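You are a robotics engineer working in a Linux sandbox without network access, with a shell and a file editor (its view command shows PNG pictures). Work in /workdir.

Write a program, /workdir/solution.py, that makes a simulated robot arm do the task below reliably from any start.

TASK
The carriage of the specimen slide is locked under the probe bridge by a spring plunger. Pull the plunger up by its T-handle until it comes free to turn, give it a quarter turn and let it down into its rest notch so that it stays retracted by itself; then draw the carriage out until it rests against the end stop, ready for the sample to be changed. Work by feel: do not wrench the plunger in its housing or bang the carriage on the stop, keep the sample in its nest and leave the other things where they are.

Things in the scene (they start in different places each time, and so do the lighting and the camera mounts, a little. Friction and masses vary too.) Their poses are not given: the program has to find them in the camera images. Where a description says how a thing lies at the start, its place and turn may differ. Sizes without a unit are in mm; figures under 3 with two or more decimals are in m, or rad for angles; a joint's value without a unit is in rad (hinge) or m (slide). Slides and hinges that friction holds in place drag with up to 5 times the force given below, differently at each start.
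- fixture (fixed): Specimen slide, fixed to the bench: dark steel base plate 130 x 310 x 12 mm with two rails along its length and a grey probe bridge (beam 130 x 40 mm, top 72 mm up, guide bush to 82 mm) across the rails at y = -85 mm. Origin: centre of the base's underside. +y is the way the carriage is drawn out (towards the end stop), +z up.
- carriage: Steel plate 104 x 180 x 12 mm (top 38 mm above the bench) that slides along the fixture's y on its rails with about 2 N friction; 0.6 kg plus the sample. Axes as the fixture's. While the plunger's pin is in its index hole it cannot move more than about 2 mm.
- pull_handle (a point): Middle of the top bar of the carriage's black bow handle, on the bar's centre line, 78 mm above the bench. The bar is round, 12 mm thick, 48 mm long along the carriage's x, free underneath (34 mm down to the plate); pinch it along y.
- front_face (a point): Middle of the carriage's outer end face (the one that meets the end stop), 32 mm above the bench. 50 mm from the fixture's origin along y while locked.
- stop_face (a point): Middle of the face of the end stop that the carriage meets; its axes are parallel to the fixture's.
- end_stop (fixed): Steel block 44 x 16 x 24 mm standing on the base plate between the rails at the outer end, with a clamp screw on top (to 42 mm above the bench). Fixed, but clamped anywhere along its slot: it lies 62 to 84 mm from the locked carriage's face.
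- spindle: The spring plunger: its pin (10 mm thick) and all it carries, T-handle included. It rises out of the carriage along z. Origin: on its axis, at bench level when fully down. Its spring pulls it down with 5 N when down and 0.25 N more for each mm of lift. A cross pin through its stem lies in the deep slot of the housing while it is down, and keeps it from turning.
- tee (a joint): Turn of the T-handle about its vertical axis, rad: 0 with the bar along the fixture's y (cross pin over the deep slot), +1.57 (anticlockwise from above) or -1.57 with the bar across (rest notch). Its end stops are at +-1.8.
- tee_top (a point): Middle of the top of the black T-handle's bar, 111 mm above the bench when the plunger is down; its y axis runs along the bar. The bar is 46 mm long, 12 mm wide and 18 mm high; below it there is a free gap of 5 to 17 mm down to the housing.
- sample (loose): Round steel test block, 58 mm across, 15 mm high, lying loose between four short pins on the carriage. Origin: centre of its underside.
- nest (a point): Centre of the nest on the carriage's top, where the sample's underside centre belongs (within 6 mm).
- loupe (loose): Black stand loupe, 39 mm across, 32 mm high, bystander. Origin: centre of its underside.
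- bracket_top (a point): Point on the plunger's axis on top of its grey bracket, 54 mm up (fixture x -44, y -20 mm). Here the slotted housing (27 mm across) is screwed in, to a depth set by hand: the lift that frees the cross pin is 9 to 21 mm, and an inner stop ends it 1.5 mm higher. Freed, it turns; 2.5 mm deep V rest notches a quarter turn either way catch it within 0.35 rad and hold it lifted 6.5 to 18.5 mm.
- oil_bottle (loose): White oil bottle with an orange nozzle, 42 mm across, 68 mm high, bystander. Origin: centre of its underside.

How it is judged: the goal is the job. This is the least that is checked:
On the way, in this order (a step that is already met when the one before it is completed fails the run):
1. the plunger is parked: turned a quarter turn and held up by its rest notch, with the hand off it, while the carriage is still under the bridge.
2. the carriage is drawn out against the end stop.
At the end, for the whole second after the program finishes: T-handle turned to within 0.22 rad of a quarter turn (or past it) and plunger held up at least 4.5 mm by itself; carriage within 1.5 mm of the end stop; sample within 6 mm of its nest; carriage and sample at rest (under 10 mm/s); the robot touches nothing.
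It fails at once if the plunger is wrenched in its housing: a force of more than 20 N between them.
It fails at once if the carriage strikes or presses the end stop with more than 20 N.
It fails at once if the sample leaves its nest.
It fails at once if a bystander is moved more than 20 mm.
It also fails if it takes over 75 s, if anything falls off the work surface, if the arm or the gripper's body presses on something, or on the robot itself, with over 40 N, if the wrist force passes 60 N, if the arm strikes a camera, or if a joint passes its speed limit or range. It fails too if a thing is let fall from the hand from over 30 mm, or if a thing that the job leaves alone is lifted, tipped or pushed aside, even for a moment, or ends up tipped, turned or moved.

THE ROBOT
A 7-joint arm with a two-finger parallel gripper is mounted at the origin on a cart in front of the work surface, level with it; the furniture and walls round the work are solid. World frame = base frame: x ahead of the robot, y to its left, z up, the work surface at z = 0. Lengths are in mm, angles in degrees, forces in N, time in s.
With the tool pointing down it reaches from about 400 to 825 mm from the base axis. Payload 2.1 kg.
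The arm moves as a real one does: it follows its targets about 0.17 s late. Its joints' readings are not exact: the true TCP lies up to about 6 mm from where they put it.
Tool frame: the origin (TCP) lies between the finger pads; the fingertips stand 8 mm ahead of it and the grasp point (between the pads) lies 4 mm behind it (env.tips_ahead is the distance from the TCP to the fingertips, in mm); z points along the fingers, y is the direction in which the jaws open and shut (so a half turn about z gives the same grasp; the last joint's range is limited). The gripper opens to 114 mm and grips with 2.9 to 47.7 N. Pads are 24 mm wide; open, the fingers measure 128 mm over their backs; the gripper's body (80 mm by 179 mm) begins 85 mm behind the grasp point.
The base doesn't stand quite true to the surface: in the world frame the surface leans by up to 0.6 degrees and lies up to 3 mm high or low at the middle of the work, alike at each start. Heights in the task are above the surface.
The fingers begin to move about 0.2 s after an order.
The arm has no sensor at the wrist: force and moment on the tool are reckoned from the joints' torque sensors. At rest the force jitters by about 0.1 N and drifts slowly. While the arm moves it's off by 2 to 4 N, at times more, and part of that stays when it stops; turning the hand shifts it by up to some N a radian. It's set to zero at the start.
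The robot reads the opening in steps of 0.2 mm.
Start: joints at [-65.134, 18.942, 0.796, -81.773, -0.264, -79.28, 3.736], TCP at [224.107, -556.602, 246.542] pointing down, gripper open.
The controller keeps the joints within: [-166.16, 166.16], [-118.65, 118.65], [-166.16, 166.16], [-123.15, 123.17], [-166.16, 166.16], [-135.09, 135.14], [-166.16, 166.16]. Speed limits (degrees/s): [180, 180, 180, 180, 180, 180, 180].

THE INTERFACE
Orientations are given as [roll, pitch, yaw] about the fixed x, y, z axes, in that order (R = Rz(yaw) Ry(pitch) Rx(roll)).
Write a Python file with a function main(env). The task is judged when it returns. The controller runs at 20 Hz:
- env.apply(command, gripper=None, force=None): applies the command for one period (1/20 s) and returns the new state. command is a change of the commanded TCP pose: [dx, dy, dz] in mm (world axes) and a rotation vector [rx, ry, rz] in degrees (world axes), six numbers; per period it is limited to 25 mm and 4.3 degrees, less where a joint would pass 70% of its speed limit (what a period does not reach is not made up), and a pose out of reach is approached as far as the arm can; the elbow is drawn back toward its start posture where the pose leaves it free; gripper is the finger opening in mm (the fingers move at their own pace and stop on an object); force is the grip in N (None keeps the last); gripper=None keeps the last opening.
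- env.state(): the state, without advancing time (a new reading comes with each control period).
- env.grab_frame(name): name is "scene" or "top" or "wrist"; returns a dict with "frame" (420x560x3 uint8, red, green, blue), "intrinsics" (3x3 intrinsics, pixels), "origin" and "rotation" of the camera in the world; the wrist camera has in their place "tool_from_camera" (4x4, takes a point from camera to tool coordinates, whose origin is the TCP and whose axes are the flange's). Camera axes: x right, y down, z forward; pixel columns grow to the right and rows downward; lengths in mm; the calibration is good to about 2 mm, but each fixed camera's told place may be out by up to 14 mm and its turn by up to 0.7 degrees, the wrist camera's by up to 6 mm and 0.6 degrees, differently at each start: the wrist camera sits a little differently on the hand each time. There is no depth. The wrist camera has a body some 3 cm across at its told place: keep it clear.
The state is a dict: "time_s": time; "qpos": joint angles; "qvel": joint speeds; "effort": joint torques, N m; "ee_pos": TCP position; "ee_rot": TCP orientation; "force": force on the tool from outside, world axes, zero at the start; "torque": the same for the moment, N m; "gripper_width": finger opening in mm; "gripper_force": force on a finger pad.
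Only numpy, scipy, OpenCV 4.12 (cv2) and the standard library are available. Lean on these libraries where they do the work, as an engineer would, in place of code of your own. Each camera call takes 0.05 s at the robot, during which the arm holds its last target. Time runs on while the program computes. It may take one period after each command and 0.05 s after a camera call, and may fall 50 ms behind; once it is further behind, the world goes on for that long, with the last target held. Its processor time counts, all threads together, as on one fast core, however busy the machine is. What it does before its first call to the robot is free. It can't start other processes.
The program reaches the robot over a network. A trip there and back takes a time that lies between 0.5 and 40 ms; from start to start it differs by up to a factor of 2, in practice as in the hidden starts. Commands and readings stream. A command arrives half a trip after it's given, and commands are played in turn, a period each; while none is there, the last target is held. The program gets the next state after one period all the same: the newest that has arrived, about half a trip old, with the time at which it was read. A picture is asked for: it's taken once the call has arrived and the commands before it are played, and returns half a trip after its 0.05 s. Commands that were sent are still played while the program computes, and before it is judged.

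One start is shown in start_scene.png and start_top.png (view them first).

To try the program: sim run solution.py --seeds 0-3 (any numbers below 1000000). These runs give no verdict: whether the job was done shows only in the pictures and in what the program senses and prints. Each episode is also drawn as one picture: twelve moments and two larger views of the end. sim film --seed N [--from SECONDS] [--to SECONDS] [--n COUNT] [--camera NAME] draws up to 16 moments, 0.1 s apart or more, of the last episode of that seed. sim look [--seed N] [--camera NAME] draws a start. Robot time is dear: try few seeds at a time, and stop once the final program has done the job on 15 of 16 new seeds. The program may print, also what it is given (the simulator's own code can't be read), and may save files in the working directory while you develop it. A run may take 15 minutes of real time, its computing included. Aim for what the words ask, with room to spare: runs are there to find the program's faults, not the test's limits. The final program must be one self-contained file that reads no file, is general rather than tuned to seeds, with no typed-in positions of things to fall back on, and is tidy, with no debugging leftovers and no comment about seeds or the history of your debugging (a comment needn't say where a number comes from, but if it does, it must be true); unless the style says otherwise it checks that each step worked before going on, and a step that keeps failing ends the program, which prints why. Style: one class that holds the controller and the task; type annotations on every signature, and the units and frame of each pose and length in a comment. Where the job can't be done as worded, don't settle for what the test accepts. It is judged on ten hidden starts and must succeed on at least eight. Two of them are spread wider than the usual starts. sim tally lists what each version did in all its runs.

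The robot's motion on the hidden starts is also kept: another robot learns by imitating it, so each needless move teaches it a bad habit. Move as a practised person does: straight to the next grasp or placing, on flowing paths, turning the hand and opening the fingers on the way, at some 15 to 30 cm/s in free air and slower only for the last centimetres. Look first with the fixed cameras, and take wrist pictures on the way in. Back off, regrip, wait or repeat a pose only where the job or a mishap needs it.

View /workdir/start_scene.png

View /workdir/start_top.png

```bash
cd /workdir; ls -la; sim --help; sim run --help; sim look --help; sim film --help; python3 -V; nproc
```

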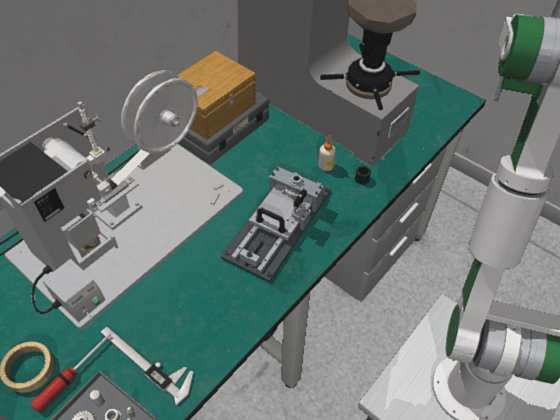

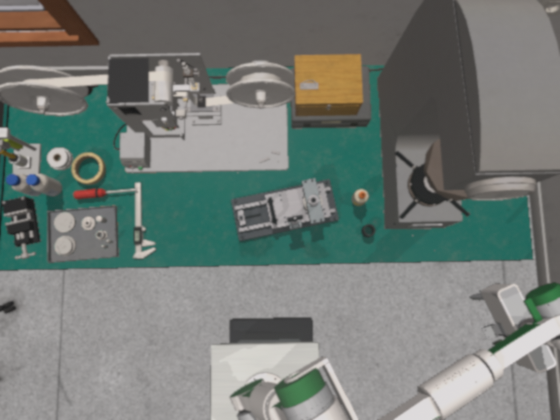

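```text
total 608
drwxr-xr-x  3 agent agent   4096 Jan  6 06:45 .
drwxr-xr-x 23 root  root    4096 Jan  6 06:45 ..
drwxr-xr-x  2 agent agent   4096 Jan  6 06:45 pics
-rw-r--r--  1 agent agent 356063 Jan  1  1970 start_scene.png
-rw-r--r--  1 agent agent 251806 Jan  1  1970 start_top.png
usage: sim [-h] {run,look,film,tally} ...

positional arguments:
  {run,look,film,tally}

options:
  -h, --help            show this help message and exit
usage: sim run [-h] [--seeds SEEDS] [--film] program

positional arguments:
  program

options:
  -h, --help     show this help message and exit
  --seeds SEEDS
  --film
usage: sim look [-h] [--seed SEED] [--camera CAMERA]

options:
  -h, --help       show this help message and exit
  --seed SEED
  --camera CAMERA
usage: sim film [-h] [--seed SEED] [--from START] [--to STOP] [--n N]
                [--camera CAMERA]

options:
  -h, --help       show this help message and exit
  --seed SEED
  --from START
  --to STOP
  --n N
  --camera CAMERA
Python 3.13.15
4
```

```bash
cd /workdir; mkdir -p dev; cat > dev/grab.py <<'E'
import numpy as np, pickle, time, os
def main(env):
    d={n:env.grab_frame(n) for n in ("scene","top","wrist")}
    d['state']=env.state()
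    k=len([f for f in os.listdir('/workdir/dev') if f.startswith('g_')])
    pickle.dump(d,open(f'/workdir/dev/g_{k}_{os.getpid()}.pkl','wb'))
    print(k,os.getpid(), env.tips_ahead, [a for a in dir(env) if a[0]!='_'])
    np.set_printoptions(precision=3,suppress=True)
    for n in ("scene","top","wrist"):
        print(n,{a:b for a,b in d[n].items() if a!='frame'})
    print(d['state'])
E
sim run dev/grab.py --seeds 0-1; ls dev pics; python3 -c "import cv2,scipy;print(cv2.__version__,scipy.__version__)"; python3 -c "import matplotlib"
```

```bash
cd /workdir; sim look --seed 2; sim look --seed 3 --camera wrist; ls pics
```

```text
seed 0: ran (1.51 s)
  peaks (forces smoothed over 0.04 s; joint_speed as a share of its limit): {'wrist_N': 0.14, 'joint_speed': 0.0}
  printed:
    0 861 8.0 ['Unreachable', 'apply', 'grab_frame', 'state', 'tips_ahead']
    scene {'intrinsics': array([[550.914,   0.   , 280.7  ],
           [  0.   , 550.914, 205.728],
           [  0.   ,   0.   ,   1.   ]]), 'origin': array([  38.852,  524.793, 1044.199]), 'rotation': array([-142.124,    0.617, -143.107])}
    top {'intrinsics': array([[458.206,   0.   , 284.748],
           [  0.   , 458.206, 211.596],
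           [  0.   ,   0.   ,   1.   ]]), 'origin': array([ 356.581,  -26.18 , 1395.515]), 'rotation': array([-172.12 ,   -0.291,  -90.174])}
    wrist {'intrinsics': array([[319.449,   0.   , 281.503],
           [  0.   , 319.449, 211.379],
           [  0.   ,   0.   ,   1.   ]]), 'tool_from_camera': array([[  -0.   ,   -0.971,   -0.238,   70.139],
           [   1.   ,   -0.   ,    0.001,   19.603],
           [  -0.001,   -0.238,    0.971, -172.28 ],
           [   0.   ,    0.   ,    0.   ,    1.   ]])}
    {'time_s': 0.2, 'qpos': array([-65.225,  19.181,   0.986, -81.775,  -0.269, -79.278,   3.787]), 'qvel': array([ 0.024, -0.006,  0.063, -0.028,  0.194, -0.063,  0.079]), 'effort': array([  0.443, -19.378,  -0.66 ,  12.559,  -0.39 ,  -0.319,  -0.015]), 'ee_pos': array([ 225.036, -556.593,  243.925]), 'ee_rot': array([-179.956,    0.235,  -68.03 ]), 'force': array([-0.418, -0.3  , -0.313]), 'torque': array([-0.047,  0.047, -0.014]), 'gripper_force': 0.0, 'gripper_width': 113.62799999999999}
seed 1: ran (1.54 s)
  peaks (forces smoothed over 0.04 s; joint_speed as a share of its limit): {'wrist_N': 0.14, 'joint_speed': 0.0}
  printed:
    1 864 8.0 ['Unreachable', 'apply', 'grab_frame', 'state', 'tips_ahead']
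    scene {'intrinsics': array([[550.914,   0.   , 280.7  ],
           [  0.   , 550.914, 205.728],
           [  0.   ,   0.   ,   1.   ]]), 'origin': array([  58.46 ,  545.496, 1039.039]), 'rotation': array([-141.757,    0.081, -139.658])}
    top {'intrinsics': array([[458.206,   0.   , 284.748],
           [  0.   , 458.206, 211.596],
           [  0.   ,   0.   ,   1.   ]]), 'origin': array([ 346.413,  -33.89 , 1384.754]), 'rotation': array([-173.485,   -0.162,  -91.083])}
    wrist {'intrinsics': array([[319.449,   0.   , 281.503],
           [  0.   , 319.449, 211.379],
           [  0.   ,   0.   ,   1.   ]]), 'tool_from_camera': array([[  -0.   ,   -0.971,   -0.238,   70.138],
           [   1.   ,   -0.   ,    0.001,   19.611],
           [  -0.001,   -0.238,    0.971, -172.282],
           [   0.   ,    0.   ,    0.   ,    1.   ]])}
    {'time_s': 0.225, 'qpos': array([-65.231,  19.181,   0.984, -81.774,  -0.266, -79.279,   3.786]), 'qvel': array([-0.176,  0.038, -0.067, -0.153, -0.514, -0.032, -0.044]), 'effort': array([  0.388, -19.344,  -0.734,  12.616,  -0.467,  -0.251,  -0.008]), 'ee_pos': array([ 224.979, -556.607,  243.922]), 'ee_rot': array([-179.953,    0.236,  -68.037]), 'force': array([-0.157, -0.019, -0.313]), 'torque': array([ 0.016, -0.008, -0.018]), 'gripper_force': 0.0, 'gripper_width': 113.62799999999999}
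2 run
dev:
g_0_861.pkl
g_1_864.pkl
grab.py

pics:
4.12.0 1.16.1
Traceback (most recent call last):
  File "<string>", line 1, in <module>
    import matplotlib
ModuleNotFoundError: No module named 'matplotlib'
```

```text
picture: /workdir/pics/look_1.png
picture: /workdir/pics/look_2.png
look_1.png
look_2.png
```

View /workdir/pics/look_1.png

View /workdir/pics/look_2.png

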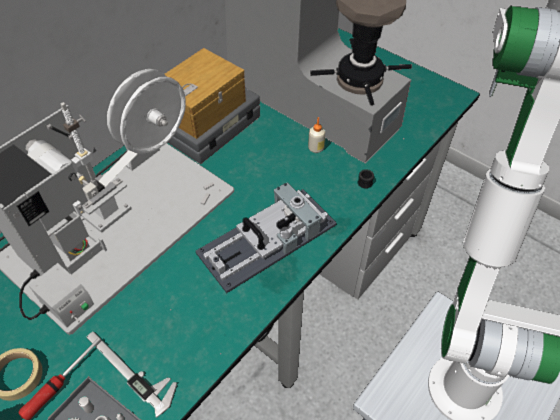

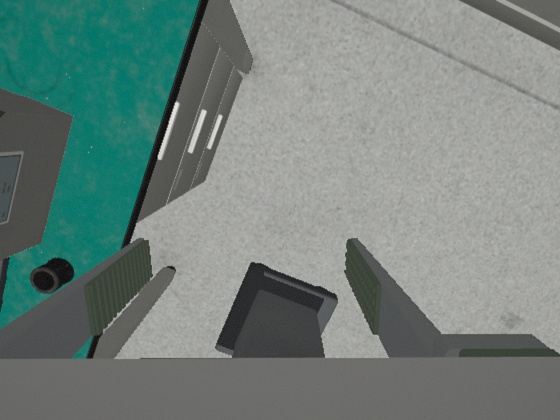

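```bash
cd /workdir; sim run dev/grab.py --seeds 2-11 | grep -E "^seed"; cat > dev/rect.py <<'E'
import numpy as np, pickle, glob, cv2
from scipy.spatial.transform import Rotation as Ro
def load(k): return pickle.load(open(glob.glob(f'/workdir/dev/g_{k}_*.pkl')[0],'rb'))
def rect(f,z,xr=(350,850),yr=(-300,300),res=1.5):
    R=Ro.from_euler('xyz',f['rotation'],degrees=True).as_matrix()
    X,Y=np.meshgrid(np.arange(xr[1],xr[0],-res),np.arange(yr[1],yr[0],-res),indexing='ij')
    P=(np.stack([X,Y,0*X+z],-1)-f['origin'])@R@f['intrinsics'].T
    return cv2.remap(f['frame'],(P[...,0]/P[...,2]).astype('f4'),(P[...,1]/P[...,2]).astype('f4'),cv2.INTER_CUBIC)
if __name__=='__main__':
    for cam in('top','scene'):
        ims=[rect(load(k)[cam],30) for k in range(12)]
        cv2.imwrite(f'/workdir/dev/{cam}.png',np.vstack([np.hstack(ims[i:i+4]) for i in(0,4,8)])[...,::-1])
E
python3 dev/rect.py; ls dev
```

View /workdir/dev/top.png

View /workdir/dev/scene.png

```text
seed 2: ran (1.52 s)
seed 3: ran (1.52 s)
seed 4: ran (1.53 s)
seed 5: ran (1.51 s)
seed 6: ran (1.55 s)
seed 7: ran (1.53 s)
seed 8: ran (1.53 s)
seed 9: ran (1.52 s)
seed 10: ran (1.51 s)
seed 11: ran (1.52 s)
g_0_861.pkl
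g_10_1011.pkl
g_11_1014.pkl
g_1_864.pkl
g_2_947.pkl
g_3_948.pkl
g_4_951.pkl
g_5_949.pkl
g_6_979.pkl
g_7_982.pkl
g_8_988.pkl
g_9_985.pkl
grab.py
rect.py
scene.png
top.png
```

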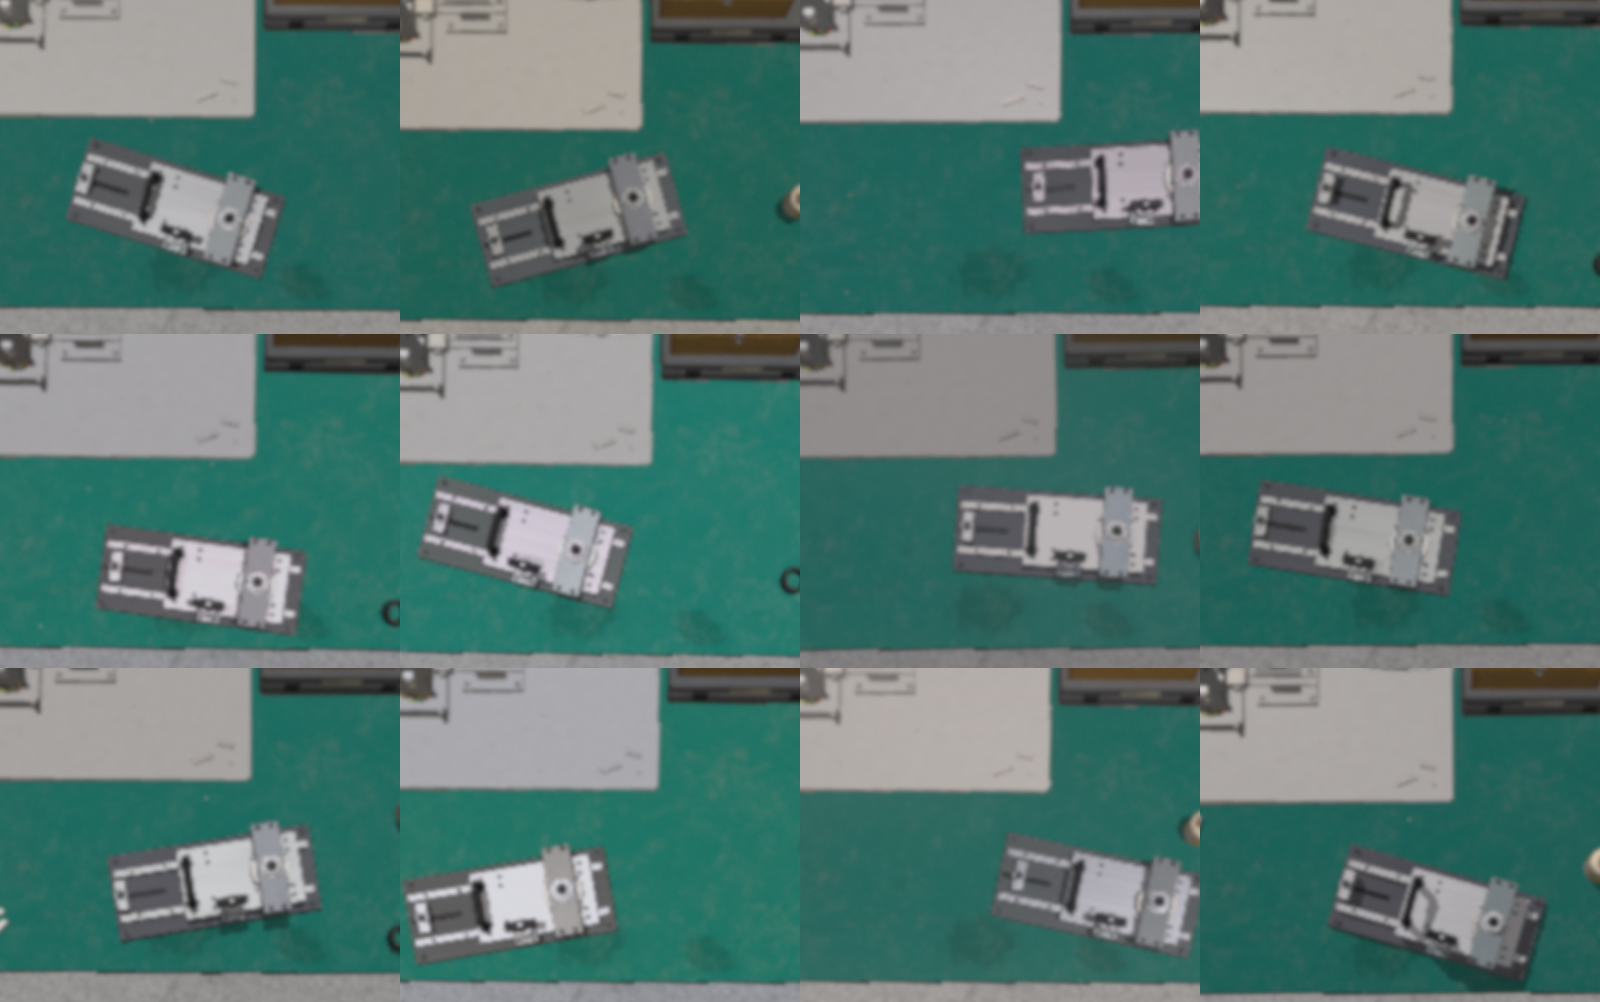

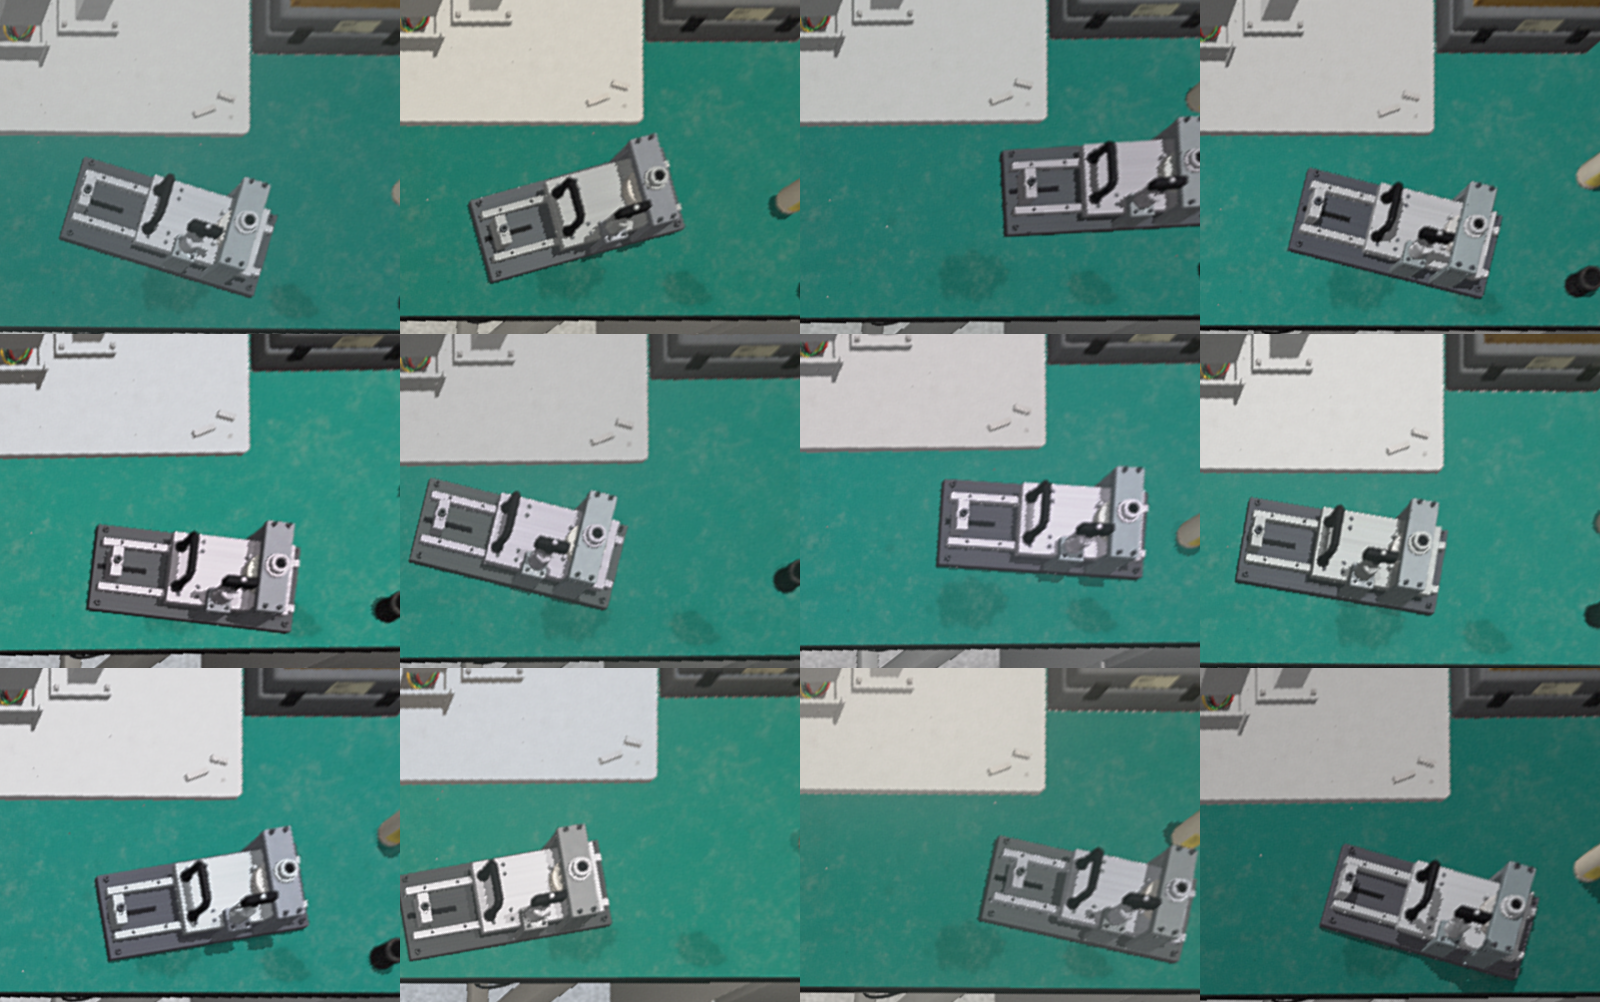

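```bash
cd /workdir; cat > dev/coarse.py <<'E'
import numpy as np, cv2, time
from scipy.spatial.transform import Rotation as Ro
def coarse(f):
    res=4.0; xs=np.arange(250,950,res); ys=np.arange(-560,560,res)
    R=Ro.from_euler('xyz',f['rotation'],degrees=True).as_matrix()
    X,Y=np.meshgrid(xs,ys)
    P=(np.stack([X,Y,0*X+20],-1)-f['origin'])@R@f['intrinsics'].T
    im=cv2.remap(f['frame'],(P[...,0]/P[...,2]).astype('f4'),(P[...,1]/P[...,2]).astype('f4'),cv2.INTER_LINEAR).astype('f4')
    mat=np.clip(((im[...,1]-im[...,0])/(im[...,1]+im[...,0]+10)-0.1)/0.2,0,1)
    red=im[...,0]/255
    n=46; u,v=np.meshgrid(np.arange(-n,n+1)*res,np.arange(-n,n+1)*res)
    best=[]
    for yaw in np.radians(np.arange(-90,90,4)):
        a=u*np.cos(yaw)+v*np.sin(yaw); b=-u*np.sin(yaw)+v*np.cos(yaw)
        d=np.maximum(abs(a)-65,abs(b)-155)
        ins=((d<0)&(d>-30)).astype('f4'); out=((d>2)&(d<18)).astype('f4')
        s=cv2.filter2D(mat,-1,out/out.sum()-ins/ins.sum(),borderType=cv2.BORDER_CONSTANT)
        _,m,_,l=cv2.minMaxLoc(s); best.append((m,xs[l[0]],ys[l[1]],np.degrees(yaw)))
    return max(best)
if __name__=='__main__':
    from rect import load
    for k in range(12):
        t=time.process_time(); print(k,np.round(coarse(load(k)['top']),2),time.process_time()-t)
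E
cd dev; python3 coarse.py; cd ..
(cat dev/coarse.py | sed '/^if __name__/,$d'; cat <<'E'
import pickle,os
def main(env):
    top=env.grab_frame('top'); sc=env.grab_frame('scene')
    m,x,y,yaw=coarse(top)
    Rf=Ro.from_euler('z',yaw,degrees=True)
    s=env.state(); C=dict(p=np.array(s['ee_pos']),R=Ro.from_euler('xyz',s['ee_rot'],degrees=True))
    log=[];fr=[]
    def step(dp,dr,g=None):
        s=env.apply(np.r_[dp,dr],g); C['p']=C['p']+dp; C['R']=Ro.from_rotvec(dr,degrees=True)*C['R']; log.append((s,C['p'].copy(),C['R'].as_quat()))
    def move(p,yw,T,g=None,hold=10):
        n=int(T*20); t=np.linspace(0,1,n+1); u=np.diff(t**3*(10-15*t+6*t*t))
        dp=p-C['p']; dr=(Ro.from_euler('xyz',[180,0,yw],degrees=True)*C['R'].inv()).as_rotvec(degrees=True)
        for a in u: step(dp*a,dr*a,g)
        for i in range(hold): step(np.zeros(3),np.zeros(3),g)
    def snap(): 
        f=env.grab_frame('wrist'); step(np.zeros(3),np.zeros(3)); fr.append((f,env.state()))
    tee=np.array([x,y,0])+Rf.apply([-44,-20,0])
    snap()
    move(tee+[0,0,240],yaw-90,3.0); snap()
    move(tee+[0,0,180],yaw-90,0.8,70); snap()
    move(tee+[0,0,140],yaw-90,0.8,40); snap()
    move(tee+[0,0,140],yaw-45,1.2,20); snap()
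    move(tee+[0,0,140],yaw,1.2,12); snap()
    move(tee+[0,0,140],yaw+90,2,40); snap()
    pickle.dump(dict(top=top,scene=sc,log=log,fr=fr,c=(x,y,yaw)),open(f'/workdir/dev/e_{int(x)}_{int(y)}.pkl','wb'))
    print(x,y,yaw)
E
) > dev/explore.py; sim run dev/explore.py --seeds 0-1
```

```text
0 [  0.92 538.    36.   -18.  ] 0.19471647000000003
1 [  0.91 522.    32.    14.  ] 0.12022800999999994
2 [   0.92  574.   -188.      2.  ] 0.11909623999999996
3 [  0.94 534.   -24.   -14.  ] 0.12234915999999996
4 [  0.91 482.     0.    -6.  ] 0.11887890000000012
5 [  0.91 542.   116.   -14.  ] 0.12048091000000016
6 [  0.87 550.   -84.    -6.  ] 0.11443087899999993
7 [  0.93 546.    68.   -10.  ] 0.1156867800000001
8 [  0.95 530.   -20.    10.  ] 0.11382448999999983
9 [  0.93 494.   136.    10.  ] 0.11292887000000018
10 [   0.91  510.   -148.    -14.  ] 0.11505968999999983
11 [  0.91 486.   -56.   -14.  ] 0.11345098000000009
seed 0: ran (14.36 s, 0.07 s of it while the program computed)
  peaks (forces smoothed over 0.04 s; joint_speed as a share of its limit): {'wrist_N': 0.87, 'joint_speed': 0.46}
  printed:
    538.0 36.0 -18.0
seed 1: ran (14.47 s, 0.07 s of it while the program computed)
  peaks (forces smoothed over 0.04 s; joint_speed as a share of its limit): {'wrist_N': 0.71, 'joint_speed': 0.46}
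  printed:
    522.0 32.0 14.0
seed 0 drawn, picture: /workdir/pics/film_14_0.png
seed 1 drawn, picture: /workdir/pics/film_14_1.png
2 run
```

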